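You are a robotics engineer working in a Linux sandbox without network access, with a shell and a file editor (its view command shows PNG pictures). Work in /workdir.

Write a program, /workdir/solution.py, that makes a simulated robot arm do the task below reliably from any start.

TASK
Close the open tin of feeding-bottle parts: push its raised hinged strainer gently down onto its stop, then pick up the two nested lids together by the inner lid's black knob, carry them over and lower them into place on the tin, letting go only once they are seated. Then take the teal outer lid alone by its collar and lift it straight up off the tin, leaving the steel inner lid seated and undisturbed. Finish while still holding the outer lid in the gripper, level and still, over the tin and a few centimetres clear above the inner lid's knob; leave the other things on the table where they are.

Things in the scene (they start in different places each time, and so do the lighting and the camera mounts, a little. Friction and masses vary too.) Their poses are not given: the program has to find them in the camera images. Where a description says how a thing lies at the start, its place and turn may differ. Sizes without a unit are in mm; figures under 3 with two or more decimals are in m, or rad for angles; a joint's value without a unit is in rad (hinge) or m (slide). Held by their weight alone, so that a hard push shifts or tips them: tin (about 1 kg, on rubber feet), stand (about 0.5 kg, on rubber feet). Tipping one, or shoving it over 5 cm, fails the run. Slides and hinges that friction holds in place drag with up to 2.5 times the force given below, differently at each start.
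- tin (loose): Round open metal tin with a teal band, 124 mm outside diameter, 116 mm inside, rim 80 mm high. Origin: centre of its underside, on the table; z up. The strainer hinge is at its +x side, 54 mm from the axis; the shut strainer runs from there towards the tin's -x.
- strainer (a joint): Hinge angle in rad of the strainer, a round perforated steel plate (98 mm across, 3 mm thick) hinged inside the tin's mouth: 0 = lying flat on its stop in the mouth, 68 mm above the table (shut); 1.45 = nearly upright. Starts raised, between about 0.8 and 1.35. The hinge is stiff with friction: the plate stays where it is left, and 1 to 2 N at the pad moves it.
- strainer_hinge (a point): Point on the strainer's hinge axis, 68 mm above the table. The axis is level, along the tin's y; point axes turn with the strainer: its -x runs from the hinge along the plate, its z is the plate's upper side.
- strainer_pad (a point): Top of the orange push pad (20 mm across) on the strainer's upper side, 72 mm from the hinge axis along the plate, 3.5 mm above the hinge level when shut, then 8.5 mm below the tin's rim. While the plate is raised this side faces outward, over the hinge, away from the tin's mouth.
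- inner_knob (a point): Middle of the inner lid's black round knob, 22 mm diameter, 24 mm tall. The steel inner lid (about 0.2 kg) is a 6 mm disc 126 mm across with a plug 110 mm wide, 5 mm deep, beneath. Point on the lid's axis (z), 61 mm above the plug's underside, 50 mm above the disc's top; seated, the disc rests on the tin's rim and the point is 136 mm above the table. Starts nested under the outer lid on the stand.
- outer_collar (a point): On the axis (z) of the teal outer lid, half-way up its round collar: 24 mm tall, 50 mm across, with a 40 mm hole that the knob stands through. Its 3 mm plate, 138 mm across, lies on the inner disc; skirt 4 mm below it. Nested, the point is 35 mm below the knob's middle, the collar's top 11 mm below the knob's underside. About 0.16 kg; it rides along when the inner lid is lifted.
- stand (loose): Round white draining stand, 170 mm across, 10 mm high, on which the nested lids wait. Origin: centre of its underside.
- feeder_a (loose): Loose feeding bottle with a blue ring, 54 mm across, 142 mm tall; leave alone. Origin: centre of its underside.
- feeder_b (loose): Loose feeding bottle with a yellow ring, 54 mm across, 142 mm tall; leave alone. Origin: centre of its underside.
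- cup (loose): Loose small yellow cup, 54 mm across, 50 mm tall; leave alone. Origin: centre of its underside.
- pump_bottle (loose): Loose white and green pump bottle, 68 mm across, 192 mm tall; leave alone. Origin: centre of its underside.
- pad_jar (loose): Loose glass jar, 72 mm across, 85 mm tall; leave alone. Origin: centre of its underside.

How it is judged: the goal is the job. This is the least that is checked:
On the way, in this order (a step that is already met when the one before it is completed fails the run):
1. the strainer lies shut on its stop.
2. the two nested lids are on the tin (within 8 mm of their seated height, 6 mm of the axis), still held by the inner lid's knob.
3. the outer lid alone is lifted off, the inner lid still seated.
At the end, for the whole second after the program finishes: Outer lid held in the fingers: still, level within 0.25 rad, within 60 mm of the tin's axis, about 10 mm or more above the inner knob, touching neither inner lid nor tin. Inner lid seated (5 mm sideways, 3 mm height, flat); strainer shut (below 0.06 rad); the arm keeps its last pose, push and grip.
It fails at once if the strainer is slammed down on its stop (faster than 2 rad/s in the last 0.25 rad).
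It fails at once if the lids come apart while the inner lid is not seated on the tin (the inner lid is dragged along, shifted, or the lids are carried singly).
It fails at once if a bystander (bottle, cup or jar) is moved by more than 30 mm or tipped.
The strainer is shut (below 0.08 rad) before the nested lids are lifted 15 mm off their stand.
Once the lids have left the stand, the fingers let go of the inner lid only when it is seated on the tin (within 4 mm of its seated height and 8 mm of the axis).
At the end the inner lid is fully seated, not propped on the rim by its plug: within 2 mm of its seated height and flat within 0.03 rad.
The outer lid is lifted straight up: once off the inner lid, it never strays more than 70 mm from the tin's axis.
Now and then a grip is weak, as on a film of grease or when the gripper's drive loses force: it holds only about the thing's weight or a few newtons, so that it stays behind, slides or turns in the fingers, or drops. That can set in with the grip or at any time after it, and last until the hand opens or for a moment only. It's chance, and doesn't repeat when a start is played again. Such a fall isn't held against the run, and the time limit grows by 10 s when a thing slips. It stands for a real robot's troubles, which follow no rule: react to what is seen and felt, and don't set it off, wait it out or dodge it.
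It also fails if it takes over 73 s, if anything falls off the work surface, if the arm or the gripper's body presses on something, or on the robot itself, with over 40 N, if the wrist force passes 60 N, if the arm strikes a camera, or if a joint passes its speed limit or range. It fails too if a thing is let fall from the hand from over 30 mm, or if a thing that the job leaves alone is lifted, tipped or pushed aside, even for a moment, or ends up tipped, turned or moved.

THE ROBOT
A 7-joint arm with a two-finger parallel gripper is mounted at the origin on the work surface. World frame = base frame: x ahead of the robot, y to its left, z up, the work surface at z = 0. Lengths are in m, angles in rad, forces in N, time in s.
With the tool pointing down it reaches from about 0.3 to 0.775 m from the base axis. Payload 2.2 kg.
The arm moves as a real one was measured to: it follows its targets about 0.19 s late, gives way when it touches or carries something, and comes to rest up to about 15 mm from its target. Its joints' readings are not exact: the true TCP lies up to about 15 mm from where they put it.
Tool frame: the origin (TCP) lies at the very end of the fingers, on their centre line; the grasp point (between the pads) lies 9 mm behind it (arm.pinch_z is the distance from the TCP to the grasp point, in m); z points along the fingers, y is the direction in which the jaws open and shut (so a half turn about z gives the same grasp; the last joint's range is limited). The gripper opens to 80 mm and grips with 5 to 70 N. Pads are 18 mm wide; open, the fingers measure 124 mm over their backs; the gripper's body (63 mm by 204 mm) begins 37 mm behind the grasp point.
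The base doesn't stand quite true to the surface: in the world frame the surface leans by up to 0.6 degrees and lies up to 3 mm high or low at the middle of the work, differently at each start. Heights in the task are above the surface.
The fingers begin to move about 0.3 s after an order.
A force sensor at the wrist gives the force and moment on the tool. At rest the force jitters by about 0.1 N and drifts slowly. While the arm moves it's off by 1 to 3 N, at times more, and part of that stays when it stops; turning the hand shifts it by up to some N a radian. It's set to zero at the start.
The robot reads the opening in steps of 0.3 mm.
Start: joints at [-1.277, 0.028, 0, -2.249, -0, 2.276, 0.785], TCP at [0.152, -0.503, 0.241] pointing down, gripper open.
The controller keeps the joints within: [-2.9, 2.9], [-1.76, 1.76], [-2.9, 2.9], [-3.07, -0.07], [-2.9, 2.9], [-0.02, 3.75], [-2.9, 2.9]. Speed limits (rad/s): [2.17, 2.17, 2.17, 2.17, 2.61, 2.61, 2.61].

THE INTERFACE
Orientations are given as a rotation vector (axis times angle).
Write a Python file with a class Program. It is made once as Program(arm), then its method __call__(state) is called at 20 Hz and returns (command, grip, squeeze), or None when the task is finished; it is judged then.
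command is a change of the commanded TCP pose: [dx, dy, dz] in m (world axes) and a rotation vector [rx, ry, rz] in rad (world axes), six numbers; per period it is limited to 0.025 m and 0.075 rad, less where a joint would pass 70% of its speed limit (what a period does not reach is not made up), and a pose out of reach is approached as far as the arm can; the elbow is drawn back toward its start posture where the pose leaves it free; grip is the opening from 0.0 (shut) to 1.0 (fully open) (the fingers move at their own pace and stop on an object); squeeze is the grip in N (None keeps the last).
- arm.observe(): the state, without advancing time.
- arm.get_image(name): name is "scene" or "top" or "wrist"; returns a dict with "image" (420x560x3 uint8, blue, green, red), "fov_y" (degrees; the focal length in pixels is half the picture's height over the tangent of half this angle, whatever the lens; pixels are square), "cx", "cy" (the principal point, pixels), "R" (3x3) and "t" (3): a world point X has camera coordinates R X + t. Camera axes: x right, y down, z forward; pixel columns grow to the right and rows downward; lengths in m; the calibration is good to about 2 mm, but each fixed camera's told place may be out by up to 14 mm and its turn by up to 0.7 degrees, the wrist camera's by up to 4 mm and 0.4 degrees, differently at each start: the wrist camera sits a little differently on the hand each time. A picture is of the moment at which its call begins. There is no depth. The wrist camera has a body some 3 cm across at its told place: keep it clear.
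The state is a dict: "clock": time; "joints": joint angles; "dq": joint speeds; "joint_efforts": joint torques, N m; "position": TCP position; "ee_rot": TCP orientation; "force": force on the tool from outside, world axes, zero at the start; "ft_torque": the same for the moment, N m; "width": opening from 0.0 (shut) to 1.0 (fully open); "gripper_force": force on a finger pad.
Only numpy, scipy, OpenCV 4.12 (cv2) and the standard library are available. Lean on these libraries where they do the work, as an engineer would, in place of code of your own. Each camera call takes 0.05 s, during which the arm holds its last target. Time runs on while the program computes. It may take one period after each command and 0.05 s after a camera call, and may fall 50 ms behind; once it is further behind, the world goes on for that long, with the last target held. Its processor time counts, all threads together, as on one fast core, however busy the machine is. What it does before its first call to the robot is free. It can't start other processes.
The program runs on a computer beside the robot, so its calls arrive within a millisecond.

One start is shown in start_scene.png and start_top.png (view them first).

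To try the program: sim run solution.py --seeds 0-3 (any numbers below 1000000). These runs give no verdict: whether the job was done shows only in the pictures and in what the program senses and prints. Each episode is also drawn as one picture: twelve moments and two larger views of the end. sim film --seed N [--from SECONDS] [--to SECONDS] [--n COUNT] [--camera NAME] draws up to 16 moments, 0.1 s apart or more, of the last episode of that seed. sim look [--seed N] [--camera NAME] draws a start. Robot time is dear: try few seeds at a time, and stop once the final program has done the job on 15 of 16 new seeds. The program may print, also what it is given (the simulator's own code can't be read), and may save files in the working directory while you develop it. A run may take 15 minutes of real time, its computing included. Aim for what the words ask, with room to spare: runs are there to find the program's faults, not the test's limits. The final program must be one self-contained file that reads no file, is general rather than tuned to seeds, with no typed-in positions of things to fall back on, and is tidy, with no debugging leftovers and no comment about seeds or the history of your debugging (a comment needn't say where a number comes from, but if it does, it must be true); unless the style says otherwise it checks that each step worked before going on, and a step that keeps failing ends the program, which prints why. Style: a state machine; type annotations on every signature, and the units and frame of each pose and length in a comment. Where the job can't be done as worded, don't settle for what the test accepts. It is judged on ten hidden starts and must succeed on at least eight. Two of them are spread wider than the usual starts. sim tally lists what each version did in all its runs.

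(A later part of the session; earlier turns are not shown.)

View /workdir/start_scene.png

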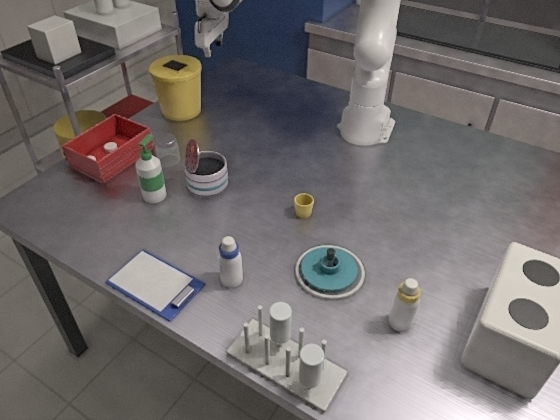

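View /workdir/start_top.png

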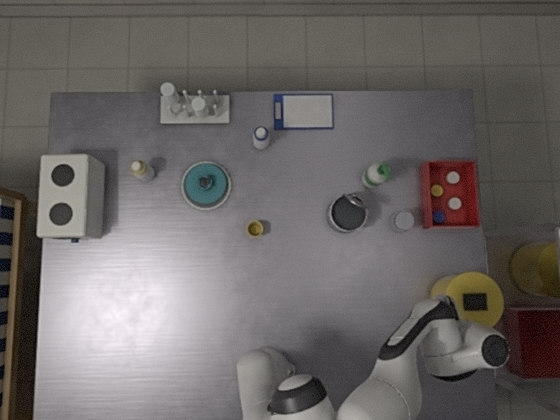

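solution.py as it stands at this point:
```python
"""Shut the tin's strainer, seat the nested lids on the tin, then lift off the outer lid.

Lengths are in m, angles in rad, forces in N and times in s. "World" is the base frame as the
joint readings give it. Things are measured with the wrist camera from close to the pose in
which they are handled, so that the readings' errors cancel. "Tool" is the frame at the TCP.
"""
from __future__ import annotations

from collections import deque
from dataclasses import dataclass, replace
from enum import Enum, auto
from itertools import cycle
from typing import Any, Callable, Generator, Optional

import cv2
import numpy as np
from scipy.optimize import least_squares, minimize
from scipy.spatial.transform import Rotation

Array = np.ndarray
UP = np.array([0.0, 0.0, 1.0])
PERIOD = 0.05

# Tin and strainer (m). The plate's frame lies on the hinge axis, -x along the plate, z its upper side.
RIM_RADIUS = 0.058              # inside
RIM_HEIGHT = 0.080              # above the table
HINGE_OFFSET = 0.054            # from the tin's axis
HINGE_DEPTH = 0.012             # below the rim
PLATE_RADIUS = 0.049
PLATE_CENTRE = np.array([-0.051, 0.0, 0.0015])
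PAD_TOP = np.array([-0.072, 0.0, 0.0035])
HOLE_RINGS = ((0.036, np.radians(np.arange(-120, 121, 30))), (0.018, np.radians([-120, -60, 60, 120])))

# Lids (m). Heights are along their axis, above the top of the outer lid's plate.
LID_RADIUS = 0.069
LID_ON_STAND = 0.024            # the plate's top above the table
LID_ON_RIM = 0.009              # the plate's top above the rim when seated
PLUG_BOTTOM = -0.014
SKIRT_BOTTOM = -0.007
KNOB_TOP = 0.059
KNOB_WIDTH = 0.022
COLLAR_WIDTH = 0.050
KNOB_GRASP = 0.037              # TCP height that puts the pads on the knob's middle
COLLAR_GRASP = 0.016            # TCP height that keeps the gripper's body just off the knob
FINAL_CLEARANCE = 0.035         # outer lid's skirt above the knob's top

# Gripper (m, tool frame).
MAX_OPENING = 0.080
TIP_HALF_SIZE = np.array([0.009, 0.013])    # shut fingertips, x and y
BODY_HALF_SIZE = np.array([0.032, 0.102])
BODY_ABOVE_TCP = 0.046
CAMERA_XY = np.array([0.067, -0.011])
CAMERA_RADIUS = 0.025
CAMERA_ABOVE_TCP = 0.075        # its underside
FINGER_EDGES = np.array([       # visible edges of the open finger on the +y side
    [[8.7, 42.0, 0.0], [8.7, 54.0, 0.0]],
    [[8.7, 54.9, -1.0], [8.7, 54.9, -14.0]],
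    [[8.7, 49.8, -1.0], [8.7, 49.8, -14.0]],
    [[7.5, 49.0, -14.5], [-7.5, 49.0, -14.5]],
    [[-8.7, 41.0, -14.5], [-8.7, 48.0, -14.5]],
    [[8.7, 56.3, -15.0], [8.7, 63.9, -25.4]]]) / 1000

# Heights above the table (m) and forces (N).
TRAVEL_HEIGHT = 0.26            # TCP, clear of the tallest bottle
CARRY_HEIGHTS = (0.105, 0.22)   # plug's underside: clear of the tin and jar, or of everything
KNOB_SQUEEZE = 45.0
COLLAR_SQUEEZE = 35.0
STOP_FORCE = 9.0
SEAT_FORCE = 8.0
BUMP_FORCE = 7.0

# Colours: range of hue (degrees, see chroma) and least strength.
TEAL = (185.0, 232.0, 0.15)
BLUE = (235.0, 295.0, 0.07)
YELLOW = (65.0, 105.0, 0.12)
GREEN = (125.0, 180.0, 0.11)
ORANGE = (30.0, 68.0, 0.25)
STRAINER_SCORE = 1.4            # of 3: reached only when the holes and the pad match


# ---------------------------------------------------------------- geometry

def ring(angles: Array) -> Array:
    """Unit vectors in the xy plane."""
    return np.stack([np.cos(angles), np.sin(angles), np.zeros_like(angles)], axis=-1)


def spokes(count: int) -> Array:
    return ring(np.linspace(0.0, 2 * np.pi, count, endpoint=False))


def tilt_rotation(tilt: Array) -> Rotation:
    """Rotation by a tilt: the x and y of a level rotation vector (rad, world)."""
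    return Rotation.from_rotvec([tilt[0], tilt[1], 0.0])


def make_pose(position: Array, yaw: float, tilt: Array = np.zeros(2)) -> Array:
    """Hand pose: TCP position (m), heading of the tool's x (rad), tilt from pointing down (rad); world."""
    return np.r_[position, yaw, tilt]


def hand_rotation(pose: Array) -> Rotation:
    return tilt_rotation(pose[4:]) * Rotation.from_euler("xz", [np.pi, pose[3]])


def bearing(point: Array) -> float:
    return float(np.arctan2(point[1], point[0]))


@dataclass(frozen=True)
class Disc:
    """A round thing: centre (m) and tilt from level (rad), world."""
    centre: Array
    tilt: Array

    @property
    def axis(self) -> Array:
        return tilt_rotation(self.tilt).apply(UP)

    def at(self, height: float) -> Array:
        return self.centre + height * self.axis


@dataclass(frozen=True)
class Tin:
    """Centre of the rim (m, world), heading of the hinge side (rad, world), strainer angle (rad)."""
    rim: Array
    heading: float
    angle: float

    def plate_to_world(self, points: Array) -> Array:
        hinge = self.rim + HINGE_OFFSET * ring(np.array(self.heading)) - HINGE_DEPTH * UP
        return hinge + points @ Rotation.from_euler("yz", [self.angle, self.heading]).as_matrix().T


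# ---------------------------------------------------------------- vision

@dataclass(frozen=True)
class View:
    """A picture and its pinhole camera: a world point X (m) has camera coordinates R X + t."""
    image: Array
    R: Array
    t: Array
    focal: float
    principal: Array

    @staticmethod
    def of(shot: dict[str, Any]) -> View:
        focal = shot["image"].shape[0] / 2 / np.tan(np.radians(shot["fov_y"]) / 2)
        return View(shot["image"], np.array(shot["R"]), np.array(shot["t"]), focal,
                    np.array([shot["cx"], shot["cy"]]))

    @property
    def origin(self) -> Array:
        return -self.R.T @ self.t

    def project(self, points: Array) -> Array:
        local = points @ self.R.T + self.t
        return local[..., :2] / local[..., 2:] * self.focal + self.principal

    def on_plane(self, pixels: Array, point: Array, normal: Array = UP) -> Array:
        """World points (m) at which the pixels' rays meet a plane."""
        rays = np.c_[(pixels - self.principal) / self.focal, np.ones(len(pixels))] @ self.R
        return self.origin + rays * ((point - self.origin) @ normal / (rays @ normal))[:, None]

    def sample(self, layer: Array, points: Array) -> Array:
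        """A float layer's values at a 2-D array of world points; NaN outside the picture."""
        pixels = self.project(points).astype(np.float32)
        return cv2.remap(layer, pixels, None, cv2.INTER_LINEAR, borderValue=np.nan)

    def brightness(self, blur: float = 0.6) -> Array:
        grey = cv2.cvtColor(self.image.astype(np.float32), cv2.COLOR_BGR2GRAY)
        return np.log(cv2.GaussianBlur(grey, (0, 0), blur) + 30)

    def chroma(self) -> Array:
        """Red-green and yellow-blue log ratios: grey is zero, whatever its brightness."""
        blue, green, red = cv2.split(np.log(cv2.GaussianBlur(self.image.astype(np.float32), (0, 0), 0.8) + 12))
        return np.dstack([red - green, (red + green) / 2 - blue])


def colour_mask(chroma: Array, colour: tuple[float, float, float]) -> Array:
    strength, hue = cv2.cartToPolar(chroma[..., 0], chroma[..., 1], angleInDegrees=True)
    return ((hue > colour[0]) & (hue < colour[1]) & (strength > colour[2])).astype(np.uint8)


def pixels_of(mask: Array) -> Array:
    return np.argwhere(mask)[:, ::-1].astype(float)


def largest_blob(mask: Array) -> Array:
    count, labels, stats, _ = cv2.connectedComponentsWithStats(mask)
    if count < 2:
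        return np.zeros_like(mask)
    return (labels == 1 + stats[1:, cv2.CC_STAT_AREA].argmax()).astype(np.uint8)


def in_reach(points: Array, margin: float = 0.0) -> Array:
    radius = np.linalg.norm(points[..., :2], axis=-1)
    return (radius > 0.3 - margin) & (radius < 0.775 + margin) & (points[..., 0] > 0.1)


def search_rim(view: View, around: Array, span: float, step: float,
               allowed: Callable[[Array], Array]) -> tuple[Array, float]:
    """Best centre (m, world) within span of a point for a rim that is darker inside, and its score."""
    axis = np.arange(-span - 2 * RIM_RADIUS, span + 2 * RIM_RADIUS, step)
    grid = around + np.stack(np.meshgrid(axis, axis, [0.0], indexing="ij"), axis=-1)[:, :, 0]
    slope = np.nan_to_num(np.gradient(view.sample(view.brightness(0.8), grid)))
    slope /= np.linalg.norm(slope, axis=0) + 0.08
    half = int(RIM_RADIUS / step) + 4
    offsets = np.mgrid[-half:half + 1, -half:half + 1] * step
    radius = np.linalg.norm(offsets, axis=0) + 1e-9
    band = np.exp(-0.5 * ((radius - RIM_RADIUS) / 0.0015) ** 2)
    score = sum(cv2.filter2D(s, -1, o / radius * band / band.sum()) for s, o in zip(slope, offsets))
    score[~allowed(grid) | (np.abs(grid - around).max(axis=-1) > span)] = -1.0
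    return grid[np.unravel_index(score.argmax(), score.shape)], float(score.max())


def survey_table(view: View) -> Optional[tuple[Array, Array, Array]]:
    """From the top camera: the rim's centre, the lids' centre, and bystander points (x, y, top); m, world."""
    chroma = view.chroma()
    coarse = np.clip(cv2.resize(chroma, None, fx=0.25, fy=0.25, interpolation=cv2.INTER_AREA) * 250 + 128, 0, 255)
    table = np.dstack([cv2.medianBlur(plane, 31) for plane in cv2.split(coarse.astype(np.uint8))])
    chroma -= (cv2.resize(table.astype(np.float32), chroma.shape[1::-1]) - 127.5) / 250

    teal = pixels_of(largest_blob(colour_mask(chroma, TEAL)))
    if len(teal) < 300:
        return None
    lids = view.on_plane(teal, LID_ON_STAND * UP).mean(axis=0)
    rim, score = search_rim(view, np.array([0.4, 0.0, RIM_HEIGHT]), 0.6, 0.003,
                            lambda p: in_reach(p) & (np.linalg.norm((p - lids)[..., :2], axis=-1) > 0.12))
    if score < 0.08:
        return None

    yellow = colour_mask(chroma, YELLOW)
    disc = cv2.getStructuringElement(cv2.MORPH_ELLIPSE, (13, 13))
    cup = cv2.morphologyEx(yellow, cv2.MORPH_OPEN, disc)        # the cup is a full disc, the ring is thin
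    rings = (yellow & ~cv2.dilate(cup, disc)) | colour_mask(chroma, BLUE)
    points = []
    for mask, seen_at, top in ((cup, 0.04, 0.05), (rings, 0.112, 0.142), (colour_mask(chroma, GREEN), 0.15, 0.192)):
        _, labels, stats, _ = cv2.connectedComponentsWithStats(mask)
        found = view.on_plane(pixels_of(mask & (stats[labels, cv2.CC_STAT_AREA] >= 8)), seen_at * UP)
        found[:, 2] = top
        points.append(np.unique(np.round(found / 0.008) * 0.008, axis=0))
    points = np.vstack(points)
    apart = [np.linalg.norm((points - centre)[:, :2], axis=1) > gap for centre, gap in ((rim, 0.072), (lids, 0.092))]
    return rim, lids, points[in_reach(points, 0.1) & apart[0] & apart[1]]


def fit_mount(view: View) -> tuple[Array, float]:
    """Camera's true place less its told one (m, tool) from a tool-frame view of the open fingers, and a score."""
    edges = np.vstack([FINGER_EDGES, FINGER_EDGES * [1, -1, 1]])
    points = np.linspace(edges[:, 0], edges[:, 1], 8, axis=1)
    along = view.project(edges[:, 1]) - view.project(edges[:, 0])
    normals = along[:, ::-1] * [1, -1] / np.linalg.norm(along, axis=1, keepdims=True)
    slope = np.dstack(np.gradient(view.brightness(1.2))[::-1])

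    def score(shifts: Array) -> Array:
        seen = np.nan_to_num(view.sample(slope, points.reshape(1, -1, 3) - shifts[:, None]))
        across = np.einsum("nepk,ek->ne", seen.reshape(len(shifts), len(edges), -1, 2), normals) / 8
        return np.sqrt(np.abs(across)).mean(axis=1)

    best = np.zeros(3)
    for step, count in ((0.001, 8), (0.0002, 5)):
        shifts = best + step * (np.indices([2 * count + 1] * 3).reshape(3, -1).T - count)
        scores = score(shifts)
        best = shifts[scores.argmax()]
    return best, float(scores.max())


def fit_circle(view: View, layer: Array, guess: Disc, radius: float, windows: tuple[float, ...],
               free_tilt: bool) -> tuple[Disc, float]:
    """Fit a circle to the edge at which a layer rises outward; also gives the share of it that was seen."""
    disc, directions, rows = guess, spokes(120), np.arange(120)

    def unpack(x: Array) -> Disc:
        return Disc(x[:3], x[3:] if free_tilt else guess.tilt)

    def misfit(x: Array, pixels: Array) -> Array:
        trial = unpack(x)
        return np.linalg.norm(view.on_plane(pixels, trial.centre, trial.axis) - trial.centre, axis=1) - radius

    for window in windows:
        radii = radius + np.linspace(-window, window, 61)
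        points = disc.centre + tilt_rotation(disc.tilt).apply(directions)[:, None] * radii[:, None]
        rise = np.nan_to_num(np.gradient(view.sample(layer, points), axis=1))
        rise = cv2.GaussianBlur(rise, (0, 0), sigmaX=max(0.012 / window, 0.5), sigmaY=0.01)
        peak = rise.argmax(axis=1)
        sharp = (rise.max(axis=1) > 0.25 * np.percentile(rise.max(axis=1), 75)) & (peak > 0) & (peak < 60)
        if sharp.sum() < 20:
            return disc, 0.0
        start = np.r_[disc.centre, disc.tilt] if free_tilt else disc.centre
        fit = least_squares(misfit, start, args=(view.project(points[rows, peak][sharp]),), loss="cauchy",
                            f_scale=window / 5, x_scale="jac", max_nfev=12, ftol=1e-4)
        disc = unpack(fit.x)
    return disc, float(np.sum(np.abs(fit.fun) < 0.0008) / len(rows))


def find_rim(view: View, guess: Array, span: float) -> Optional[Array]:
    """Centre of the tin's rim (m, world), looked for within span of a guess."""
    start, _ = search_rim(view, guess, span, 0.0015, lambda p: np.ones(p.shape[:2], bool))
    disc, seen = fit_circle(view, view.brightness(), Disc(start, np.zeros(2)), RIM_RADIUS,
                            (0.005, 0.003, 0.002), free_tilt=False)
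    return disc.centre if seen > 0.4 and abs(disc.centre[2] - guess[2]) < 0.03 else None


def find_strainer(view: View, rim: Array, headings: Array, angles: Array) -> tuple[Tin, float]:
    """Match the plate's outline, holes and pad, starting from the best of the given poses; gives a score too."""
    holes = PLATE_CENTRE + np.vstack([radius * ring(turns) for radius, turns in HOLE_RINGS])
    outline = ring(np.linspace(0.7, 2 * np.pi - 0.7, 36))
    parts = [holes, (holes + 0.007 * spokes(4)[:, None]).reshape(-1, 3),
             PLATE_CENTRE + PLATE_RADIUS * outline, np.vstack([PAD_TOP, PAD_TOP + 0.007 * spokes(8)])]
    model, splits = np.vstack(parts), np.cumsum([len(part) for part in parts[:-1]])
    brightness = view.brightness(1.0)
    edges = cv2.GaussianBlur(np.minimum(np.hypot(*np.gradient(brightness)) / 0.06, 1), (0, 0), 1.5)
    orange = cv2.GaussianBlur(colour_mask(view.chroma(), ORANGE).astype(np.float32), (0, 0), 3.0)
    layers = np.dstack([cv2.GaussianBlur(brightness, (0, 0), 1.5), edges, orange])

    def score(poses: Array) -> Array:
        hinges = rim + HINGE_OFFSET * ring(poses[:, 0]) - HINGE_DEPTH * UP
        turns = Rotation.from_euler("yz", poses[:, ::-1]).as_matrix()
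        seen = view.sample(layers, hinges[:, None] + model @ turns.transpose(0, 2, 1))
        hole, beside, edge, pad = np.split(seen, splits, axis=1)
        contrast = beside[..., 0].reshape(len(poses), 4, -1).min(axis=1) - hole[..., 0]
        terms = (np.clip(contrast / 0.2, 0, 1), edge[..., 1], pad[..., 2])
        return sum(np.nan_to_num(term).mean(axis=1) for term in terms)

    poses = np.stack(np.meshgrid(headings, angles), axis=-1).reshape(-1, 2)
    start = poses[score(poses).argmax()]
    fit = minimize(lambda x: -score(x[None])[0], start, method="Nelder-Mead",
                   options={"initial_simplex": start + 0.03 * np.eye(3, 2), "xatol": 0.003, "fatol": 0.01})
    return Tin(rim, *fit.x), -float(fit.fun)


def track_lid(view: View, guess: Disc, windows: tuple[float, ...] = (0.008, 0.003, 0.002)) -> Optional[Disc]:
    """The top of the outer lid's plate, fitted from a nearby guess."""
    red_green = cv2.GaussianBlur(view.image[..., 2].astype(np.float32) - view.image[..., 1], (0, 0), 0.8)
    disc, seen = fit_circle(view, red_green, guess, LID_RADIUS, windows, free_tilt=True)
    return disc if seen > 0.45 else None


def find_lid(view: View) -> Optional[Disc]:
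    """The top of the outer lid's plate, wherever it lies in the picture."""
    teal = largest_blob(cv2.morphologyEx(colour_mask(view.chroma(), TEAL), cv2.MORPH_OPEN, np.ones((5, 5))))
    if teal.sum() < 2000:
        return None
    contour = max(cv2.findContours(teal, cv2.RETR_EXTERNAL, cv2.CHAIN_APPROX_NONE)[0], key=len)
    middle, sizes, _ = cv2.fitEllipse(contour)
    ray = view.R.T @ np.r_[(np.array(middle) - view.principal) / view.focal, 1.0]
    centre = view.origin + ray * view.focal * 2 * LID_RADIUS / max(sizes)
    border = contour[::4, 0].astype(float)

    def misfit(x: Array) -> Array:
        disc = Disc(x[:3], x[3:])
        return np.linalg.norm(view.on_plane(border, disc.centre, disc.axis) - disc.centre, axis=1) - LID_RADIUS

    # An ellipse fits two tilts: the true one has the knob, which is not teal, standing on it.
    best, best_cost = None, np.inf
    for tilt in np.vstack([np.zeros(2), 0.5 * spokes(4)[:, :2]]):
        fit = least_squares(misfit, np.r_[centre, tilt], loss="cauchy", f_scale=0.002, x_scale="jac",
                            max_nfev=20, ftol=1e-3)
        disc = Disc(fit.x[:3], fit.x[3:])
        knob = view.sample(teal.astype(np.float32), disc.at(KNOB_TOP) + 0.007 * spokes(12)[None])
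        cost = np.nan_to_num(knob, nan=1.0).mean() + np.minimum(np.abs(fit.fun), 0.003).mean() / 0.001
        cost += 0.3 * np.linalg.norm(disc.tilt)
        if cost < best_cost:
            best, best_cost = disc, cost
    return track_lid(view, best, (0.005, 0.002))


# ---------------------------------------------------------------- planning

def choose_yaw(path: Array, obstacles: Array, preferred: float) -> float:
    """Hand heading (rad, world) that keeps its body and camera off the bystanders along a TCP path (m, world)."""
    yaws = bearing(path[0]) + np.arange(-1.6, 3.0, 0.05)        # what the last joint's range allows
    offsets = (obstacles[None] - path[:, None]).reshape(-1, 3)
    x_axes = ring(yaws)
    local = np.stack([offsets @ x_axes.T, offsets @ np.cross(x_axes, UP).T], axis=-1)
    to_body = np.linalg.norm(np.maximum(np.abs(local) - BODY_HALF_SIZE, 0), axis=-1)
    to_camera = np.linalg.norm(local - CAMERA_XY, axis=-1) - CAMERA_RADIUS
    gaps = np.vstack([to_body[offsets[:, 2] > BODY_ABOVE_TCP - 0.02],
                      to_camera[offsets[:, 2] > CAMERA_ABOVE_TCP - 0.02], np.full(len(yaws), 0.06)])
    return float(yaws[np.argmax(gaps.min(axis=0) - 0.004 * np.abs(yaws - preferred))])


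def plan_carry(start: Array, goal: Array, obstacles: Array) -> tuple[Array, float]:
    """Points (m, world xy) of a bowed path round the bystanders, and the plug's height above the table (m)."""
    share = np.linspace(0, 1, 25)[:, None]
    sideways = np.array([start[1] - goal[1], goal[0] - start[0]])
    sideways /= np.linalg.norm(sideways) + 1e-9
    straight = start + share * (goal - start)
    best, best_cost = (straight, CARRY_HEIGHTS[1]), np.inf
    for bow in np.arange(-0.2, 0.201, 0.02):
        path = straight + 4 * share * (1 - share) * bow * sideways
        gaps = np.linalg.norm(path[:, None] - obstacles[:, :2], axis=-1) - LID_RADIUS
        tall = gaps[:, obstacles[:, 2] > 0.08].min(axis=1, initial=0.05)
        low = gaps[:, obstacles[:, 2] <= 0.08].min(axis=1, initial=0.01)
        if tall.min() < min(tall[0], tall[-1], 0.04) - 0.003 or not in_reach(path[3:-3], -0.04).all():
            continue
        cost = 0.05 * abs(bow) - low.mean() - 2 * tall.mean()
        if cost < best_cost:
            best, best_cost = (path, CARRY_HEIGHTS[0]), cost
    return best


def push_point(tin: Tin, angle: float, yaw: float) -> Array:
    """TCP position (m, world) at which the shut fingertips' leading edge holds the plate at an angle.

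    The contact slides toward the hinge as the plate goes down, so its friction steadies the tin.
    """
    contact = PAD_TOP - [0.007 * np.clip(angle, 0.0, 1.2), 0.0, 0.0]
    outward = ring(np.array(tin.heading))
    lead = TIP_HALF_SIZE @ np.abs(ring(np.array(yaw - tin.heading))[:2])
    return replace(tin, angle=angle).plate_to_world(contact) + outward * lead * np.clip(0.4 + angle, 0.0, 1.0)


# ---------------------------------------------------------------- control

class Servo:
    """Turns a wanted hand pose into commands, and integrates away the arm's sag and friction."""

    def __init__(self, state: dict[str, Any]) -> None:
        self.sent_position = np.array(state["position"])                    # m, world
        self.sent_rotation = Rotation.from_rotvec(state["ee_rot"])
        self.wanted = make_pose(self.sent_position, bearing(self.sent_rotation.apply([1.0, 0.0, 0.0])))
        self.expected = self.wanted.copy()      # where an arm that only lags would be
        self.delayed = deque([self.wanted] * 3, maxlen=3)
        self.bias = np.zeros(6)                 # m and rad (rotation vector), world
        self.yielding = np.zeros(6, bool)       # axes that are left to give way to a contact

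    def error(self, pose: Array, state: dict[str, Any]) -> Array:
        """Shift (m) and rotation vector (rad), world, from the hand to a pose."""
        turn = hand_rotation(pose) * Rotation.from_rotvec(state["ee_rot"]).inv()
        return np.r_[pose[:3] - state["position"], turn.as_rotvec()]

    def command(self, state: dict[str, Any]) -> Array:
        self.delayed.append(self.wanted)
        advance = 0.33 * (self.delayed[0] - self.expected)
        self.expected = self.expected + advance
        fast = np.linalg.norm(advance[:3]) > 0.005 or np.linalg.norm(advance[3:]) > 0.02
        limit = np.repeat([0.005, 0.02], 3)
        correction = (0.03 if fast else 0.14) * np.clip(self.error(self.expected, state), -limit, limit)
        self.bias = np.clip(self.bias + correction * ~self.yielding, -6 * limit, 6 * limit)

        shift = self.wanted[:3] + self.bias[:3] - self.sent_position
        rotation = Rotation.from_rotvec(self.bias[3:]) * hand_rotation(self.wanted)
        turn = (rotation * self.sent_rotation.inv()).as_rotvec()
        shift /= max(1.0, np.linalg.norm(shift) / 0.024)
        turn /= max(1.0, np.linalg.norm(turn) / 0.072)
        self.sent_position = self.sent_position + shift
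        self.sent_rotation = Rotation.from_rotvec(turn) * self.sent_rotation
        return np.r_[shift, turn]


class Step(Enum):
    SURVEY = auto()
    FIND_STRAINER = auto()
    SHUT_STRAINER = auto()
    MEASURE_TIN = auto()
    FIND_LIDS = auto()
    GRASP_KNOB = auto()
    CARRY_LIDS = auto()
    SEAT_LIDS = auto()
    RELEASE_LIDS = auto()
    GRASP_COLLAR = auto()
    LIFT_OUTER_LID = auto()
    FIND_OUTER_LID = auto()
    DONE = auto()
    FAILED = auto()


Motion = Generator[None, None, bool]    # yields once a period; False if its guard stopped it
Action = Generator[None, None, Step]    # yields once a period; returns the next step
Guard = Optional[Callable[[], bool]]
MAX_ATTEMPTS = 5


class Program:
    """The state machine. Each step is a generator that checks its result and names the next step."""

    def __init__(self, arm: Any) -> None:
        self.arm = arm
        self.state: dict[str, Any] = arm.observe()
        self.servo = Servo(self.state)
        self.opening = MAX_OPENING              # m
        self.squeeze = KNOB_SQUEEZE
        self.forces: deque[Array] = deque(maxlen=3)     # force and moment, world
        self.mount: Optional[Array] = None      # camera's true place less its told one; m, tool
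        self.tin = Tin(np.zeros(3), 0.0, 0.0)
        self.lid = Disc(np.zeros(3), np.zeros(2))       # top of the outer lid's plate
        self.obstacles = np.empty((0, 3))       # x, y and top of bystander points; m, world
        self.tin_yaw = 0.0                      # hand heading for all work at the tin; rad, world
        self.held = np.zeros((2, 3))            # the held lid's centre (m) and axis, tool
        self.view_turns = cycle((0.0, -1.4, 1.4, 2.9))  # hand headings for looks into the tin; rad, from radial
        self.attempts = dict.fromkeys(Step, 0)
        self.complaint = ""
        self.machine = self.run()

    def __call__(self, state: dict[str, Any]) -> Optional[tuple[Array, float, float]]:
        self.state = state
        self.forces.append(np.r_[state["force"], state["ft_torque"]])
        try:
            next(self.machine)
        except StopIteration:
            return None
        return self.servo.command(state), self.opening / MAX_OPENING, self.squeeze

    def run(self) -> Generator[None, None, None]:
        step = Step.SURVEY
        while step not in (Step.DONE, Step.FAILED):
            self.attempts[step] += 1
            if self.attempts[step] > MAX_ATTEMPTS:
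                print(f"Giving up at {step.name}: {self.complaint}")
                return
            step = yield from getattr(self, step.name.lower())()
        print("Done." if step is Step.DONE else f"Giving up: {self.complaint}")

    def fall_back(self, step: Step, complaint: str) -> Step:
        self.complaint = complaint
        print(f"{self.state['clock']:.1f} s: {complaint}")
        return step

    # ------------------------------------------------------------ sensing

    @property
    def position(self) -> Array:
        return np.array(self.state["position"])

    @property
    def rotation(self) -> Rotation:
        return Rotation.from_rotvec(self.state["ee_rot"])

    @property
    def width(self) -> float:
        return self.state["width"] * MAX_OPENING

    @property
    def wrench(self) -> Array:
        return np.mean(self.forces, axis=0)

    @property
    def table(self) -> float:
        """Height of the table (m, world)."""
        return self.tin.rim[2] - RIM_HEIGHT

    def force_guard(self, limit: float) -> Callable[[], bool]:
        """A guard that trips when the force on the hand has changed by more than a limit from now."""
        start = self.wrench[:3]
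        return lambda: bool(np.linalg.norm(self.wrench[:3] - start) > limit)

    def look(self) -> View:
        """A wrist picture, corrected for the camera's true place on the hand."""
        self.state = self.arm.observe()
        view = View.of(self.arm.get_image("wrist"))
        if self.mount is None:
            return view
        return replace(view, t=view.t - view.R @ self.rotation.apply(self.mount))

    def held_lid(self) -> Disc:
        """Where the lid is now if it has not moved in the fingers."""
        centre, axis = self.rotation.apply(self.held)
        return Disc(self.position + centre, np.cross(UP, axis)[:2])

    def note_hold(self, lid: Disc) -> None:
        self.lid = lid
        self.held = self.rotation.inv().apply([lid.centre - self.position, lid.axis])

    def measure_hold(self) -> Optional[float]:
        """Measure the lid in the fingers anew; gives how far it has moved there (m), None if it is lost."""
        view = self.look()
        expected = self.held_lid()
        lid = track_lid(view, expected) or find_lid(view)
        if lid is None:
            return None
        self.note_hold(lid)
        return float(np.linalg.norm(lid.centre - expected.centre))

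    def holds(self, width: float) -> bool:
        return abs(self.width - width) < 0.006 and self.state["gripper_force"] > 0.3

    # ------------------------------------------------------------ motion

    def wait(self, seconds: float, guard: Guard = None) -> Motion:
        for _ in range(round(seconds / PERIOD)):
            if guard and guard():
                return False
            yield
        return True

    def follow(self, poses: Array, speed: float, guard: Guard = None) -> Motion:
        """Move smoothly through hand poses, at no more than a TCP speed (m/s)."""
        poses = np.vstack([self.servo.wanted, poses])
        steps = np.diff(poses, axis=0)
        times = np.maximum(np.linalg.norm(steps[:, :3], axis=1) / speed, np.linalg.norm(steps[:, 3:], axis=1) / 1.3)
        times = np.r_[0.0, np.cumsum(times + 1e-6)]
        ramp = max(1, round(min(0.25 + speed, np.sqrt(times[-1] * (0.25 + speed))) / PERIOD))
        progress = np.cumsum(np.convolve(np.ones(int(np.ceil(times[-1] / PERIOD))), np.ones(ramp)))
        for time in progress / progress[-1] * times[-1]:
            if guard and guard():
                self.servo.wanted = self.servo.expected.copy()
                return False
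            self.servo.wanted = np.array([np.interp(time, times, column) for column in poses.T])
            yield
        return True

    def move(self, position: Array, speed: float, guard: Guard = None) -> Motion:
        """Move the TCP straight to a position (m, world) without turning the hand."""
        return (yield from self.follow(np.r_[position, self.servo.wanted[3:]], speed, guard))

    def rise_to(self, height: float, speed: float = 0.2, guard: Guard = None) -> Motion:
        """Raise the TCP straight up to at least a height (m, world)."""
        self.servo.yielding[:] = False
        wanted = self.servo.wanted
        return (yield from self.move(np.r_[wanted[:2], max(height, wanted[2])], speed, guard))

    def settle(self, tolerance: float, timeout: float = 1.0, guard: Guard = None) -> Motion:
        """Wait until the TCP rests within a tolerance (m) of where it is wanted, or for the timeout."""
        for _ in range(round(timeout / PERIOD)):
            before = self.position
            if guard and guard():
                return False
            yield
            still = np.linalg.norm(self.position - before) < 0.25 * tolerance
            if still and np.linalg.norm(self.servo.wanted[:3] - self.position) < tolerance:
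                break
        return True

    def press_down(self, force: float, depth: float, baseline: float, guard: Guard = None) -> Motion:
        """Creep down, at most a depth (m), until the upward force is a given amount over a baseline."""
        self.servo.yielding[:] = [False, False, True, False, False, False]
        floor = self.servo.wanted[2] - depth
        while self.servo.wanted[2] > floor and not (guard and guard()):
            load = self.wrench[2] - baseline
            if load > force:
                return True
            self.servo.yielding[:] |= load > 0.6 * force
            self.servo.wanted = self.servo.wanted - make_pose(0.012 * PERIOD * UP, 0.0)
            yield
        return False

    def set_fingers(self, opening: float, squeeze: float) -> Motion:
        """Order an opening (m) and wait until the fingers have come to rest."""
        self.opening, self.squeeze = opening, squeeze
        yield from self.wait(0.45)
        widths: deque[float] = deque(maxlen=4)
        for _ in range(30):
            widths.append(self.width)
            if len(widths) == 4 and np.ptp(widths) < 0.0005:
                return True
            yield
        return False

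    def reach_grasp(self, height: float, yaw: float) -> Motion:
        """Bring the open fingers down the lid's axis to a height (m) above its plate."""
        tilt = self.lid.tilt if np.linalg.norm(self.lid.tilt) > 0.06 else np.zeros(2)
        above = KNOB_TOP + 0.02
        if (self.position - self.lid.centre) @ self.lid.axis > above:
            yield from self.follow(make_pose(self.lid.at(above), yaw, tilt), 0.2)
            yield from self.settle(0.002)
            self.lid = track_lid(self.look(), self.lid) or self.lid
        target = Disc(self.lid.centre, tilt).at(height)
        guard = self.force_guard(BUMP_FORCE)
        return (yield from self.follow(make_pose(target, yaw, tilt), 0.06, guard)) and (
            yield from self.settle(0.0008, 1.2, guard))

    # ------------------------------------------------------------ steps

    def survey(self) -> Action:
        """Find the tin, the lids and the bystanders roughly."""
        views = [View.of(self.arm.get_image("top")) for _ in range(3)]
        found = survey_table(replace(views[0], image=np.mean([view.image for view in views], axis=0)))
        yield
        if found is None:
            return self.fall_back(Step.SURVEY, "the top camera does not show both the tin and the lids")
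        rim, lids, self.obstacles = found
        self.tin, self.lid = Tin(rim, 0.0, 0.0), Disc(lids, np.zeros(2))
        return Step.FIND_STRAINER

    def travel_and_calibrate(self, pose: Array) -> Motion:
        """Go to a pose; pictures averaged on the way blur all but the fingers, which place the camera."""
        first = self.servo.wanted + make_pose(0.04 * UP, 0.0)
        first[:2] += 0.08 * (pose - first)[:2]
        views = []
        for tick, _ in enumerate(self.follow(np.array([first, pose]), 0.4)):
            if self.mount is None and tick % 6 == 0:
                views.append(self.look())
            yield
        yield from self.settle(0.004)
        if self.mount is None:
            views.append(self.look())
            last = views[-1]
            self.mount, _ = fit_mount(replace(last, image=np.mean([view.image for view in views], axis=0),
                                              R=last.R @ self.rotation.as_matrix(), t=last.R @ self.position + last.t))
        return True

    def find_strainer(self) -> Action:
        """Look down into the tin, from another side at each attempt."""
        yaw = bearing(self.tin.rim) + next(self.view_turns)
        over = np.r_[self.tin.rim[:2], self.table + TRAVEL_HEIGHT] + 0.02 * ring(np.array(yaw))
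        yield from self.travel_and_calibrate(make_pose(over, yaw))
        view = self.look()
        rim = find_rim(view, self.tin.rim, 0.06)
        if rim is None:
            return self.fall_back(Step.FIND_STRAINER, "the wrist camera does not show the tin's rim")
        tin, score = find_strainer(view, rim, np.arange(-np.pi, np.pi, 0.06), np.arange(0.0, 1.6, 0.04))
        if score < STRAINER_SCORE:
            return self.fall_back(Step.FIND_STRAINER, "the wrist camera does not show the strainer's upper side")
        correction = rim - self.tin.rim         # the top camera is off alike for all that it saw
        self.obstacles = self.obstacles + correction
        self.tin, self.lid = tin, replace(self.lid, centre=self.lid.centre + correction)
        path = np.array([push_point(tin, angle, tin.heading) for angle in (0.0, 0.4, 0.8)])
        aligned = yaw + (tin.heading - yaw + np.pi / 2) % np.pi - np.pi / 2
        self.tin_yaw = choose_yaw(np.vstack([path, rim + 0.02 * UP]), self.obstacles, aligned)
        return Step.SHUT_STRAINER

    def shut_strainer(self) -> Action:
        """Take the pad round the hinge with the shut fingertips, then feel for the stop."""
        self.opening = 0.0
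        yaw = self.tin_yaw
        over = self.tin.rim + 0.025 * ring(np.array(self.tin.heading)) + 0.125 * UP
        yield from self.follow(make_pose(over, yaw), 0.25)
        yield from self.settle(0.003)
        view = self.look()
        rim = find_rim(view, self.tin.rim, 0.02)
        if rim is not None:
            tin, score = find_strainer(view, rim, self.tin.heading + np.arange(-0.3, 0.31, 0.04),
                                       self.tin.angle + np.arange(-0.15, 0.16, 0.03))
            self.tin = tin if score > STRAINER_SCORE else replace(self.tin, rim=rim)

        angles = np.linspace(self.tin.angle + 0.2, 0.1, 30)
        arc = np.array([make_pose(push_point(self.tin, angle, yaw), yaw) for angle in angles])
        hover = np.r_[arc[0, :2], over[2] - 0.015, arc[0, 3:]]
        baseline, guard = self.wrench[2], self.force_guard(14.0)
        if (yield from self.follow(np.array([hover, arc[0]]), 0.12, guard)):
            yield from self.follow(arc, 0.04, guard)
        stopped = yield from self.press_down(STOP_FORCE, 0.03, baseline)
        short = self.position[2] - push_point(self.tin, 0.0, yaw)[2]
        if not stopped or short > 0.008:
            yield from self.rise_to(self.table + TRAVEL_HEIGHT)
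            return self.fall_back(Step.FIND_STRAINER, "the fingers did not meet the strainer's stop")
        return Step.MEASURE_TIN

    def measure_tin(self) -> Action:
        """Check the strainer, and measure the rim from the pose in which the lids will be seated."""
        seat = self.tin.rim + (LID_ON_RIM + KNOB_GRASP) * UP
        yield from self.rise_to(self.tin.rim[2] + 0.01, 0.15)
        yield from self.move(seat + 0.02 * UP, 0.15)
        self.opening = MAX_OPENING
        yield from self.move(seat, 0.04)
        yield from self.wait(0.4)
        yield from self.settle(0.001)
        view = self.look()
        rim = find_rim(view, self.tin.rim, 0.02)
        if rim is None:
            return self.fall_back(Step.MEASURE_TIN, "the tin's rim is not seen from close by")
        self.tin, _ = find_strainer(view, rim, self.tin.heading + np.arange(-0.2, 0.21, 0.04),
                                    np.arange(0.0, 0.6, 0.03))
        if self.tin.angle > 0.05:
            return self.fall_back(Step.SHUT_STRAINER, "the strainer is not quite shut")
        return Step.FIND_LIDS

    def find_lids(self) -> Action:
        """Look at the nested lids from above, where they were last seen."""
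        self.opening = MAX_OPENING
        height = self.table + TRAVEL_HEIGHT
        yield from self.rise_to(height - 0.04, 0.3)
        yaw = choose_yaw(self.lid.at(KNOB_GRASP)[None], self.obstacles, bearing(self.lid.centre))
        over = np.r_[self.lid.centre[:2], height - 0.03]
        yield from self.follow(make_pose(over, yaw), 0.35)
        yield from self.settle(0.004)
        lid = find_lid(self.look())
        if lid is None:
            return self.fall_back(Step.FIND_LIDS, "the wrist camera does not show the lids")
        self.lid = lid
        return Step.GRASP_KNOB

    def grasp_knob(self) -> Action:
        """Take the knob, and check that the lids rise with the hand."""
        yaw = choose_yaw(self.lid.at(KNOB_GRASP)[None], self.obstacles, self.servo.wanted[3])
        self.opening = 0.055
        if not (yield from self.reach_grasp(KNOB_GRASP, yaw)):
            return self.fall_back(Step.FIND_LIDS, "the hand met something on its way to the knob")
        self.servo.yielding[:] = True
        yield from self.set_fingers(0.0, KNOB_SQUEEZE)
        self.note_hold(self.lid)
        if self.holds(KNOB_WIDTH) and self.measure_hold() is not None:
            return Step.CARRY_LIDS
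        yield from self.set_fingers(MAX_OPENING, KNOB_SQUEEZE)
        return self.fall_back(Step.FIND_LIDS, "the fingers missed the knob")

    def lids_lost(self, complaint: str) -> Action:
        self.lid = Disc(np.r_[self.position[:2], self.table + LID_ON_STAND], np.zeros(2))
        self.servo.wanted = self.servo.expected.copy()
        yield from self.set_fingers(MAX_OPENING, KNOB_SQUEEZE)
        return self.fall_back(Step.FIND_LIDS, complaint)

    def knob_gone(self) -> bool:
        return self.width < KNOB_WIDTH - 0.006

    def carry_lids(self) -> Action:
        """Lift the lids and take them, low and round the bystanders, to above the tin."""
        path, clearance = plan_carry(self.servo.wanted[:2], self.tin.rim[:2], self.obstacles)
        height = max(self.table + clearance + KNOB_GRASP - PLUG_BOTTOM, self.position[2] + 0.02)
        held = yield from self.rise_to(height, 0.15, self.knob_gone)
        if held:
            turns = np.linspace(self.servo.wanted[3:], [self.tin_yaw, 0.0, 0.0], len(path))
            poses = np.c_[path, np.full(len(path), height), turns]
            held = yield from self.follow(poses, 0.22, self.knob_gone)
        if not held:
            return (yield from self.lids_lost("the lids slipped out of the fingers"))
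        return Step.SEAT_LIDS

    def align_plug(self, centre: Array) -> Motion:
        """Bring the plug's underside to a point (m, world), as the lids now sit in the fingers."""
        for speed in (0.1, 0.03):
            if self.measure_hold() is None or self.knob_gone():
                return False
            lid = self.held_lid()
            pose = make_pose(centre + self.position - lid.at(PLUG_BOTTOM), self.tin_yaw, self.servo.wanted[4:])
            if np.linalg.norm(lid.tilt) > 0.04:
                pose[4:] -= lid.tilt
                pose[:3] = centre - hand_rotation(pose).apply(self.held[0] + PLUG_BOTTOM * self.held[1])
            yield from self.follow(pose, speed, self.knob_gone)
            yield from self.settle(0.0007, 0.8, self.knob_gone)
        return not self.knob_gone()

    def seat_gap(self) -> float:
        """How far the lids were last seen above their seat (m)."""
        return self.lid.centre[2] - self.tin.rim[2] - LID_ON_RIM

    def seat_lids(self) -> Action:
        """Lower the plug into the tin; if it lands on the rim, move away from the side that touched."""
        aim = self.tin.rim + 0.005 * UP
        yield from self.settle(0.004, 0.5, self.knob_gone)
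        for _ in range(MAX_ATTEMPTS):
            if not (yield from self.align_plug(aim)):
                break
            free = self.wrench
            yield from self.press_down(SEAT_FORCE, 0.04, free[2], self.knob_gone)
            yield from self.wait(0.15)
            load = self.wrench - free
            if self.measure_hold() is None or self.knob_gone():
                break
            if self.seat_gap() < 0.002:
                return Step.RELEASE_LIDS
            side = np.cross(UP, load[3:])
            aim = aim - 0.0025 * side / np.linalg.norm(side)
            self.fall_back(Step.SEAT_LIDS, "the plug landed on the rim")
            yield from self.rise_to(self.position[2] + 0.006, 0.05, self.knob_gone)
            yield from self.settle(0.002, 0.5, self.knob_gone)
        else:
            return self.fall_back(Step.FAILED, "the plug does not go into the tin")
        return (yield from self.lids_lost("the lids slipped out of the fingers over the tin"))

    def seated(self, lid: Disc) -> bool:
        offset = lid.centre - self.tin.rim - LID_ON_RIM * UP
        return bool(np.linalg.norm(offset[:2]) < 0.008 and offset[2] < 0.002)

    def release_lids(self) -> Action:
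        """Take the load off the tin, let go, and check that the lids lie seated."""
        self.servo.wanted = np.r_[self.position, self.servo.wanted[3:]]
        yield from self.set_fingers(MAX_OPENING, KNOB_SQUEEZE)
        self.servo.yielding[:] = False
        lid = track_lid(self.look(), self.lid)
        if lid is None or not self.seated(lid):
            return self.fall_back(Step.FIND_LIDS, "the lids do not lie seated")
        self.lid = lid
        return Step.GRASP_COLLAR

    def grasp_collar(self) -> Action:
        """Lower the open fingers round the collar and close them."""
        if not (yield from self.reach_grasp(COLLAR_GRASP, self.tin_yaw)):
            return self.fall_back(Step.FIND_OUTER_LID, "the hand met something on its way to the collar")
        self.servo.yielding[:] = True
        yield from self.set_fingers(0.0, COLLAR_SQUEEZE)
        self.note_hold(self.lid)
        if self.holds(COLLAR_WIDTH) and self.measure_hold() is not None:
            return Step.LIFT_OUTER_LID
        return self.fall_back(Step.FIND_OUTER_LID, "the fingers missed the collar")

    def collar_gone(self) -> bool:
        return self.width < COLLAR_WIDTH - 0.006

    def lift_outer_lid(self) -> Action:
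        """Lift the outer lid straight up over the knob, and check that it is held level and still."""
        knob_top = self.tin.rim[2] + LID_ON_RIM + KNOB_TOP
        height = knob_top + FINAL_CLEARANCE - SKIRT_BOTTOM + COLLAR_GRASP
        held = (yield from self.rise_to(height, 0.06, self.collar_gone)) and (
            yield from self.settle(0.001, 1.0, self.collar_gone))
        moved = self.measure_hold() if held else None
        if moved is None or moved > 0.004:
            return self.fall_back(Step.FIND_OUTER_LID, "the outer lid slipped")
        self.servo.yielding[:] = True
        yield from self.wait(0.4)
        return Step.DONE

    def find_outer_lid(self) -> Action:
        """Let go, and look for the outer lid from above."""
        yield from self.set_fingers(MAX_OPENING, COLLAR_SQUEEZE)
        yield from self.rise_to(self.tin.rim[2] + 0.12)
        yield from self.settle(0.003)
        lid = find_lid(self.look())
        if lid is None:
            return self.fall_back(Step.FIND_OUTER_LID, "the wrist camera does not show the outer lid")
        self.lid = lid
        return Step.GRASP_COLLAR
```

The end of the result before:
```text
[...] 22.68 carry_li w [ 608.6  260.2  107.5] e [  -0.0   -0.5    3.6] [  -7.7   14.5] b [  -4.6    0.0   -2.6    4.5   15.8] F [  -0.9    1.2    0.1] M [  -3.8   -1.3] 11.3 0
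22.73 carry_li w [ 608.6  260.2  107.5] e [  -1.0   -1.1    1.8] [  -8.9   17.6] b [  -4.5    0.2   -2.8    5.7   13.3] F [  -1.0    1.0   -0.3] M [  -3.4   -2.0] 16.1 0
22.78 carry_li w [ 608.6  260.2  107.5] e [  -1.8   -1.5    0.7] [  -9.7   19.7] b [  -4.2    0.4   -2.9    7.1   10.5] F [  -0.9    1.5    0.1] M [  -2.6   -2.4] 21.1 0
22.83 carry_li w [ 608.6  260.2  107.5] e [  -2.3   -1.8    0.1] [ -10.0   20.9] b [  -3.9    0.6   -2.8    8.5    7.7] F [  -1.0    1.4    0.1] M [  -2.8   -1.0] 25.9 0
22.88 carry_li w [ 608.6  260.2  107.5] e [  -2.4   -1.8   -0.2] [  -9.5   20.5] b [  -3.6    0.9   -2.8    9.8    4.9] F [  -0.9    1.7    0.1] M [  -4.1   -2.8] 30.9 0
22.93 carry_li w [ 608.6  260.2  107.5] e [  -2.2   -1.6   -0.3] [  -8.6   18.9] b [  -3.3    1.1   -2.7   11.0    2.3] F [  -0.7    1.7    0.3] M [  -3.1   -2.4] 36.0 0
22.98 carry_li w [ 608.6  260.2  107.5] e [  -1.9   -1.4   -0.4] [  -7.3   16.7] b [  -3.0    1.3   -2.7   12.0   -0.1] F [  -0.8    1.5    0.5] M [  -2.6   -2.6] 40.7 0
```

```bash
cd /workdir; cat > dev/t2.py <<'E'
import sys,pickle,glob,time;sys.path.insert(0,'.')
from solution import *
np.set_printoptions(precision=1,suppress=True,linewidth=200)
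ims=[]
for f,m in (('-0.0229_0.5600',[2.2,-2.8,4.6]),('-0.0250_0.5533',[1.4,1.2,4])):
    log,pics=pickle.load(open(f'data/r_{f}.pkl','rb'));g=np.array([.515,.268,.086] if '229' in f else [.573,-.222,.084])
    for n,cur,c,st in pics:
        v=View.of(c);v=replace(v,t=v.t-v.R@Rotation.from_rotvec(st['ee_rot']).apply(np.array(m)/1e3))
        if cur in('measure_tin','shut_strainer'):
            r=find_rim(v,g,.02);d,s=fit_circle(v,v.brightness(),Disc(r,np.zeros(2)),.058,(.002,.002),True);print(cur,r*1e3,d.centre*1e3,d.tilt*1e3,s)
            d,s=fit_circle(v,-v.brightness(),d,.062,(.002,.002),True);print('  outer',d.centre*1e3,d.tilt*1e3,s)
        if cur in('measure_tin','release_lids','grasp_collar'):ims.append(c['image'])
cv2.imwrite('m.png',np.vstack([np.hstack(ims[:3]),np.hstack(ims[3:6])]))
E
python3 dev/t2.py
```

View /workdir/m.png

```text
shut_strainer [515.6 265.7  85.9] [515.7 265.7  86. ] [4.3 4.4] 0.8583333333333333
  outer [514.6 264.9  82.9] [  3.6 -55. ] 0.8583333333333333
measure_tin [514.9 268.9  86.7] [514.8 268.8  87. ] [ 7.2 -4.6] 0.9166666666666666
  outer [514.5 268.3  83.6] [ -9.7 -17.4] 0.8
shut_strainer [ 573.6 -223.8   84.8] [ 573.5 -223.8   84.1] [-13.    3.1] 0.725
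  outer [ 574.  -224.5   75.3] [-107.1   52.4] 0.6083333333333333
measure_tin [ 573.3 -220.1   83.3] [ 573.8 -219.9   82.9] [-17.1  22. ] 0.9916666666666667
  outer [ 574.  -221.    77.8] [-46.5   4.8] 0.725
```

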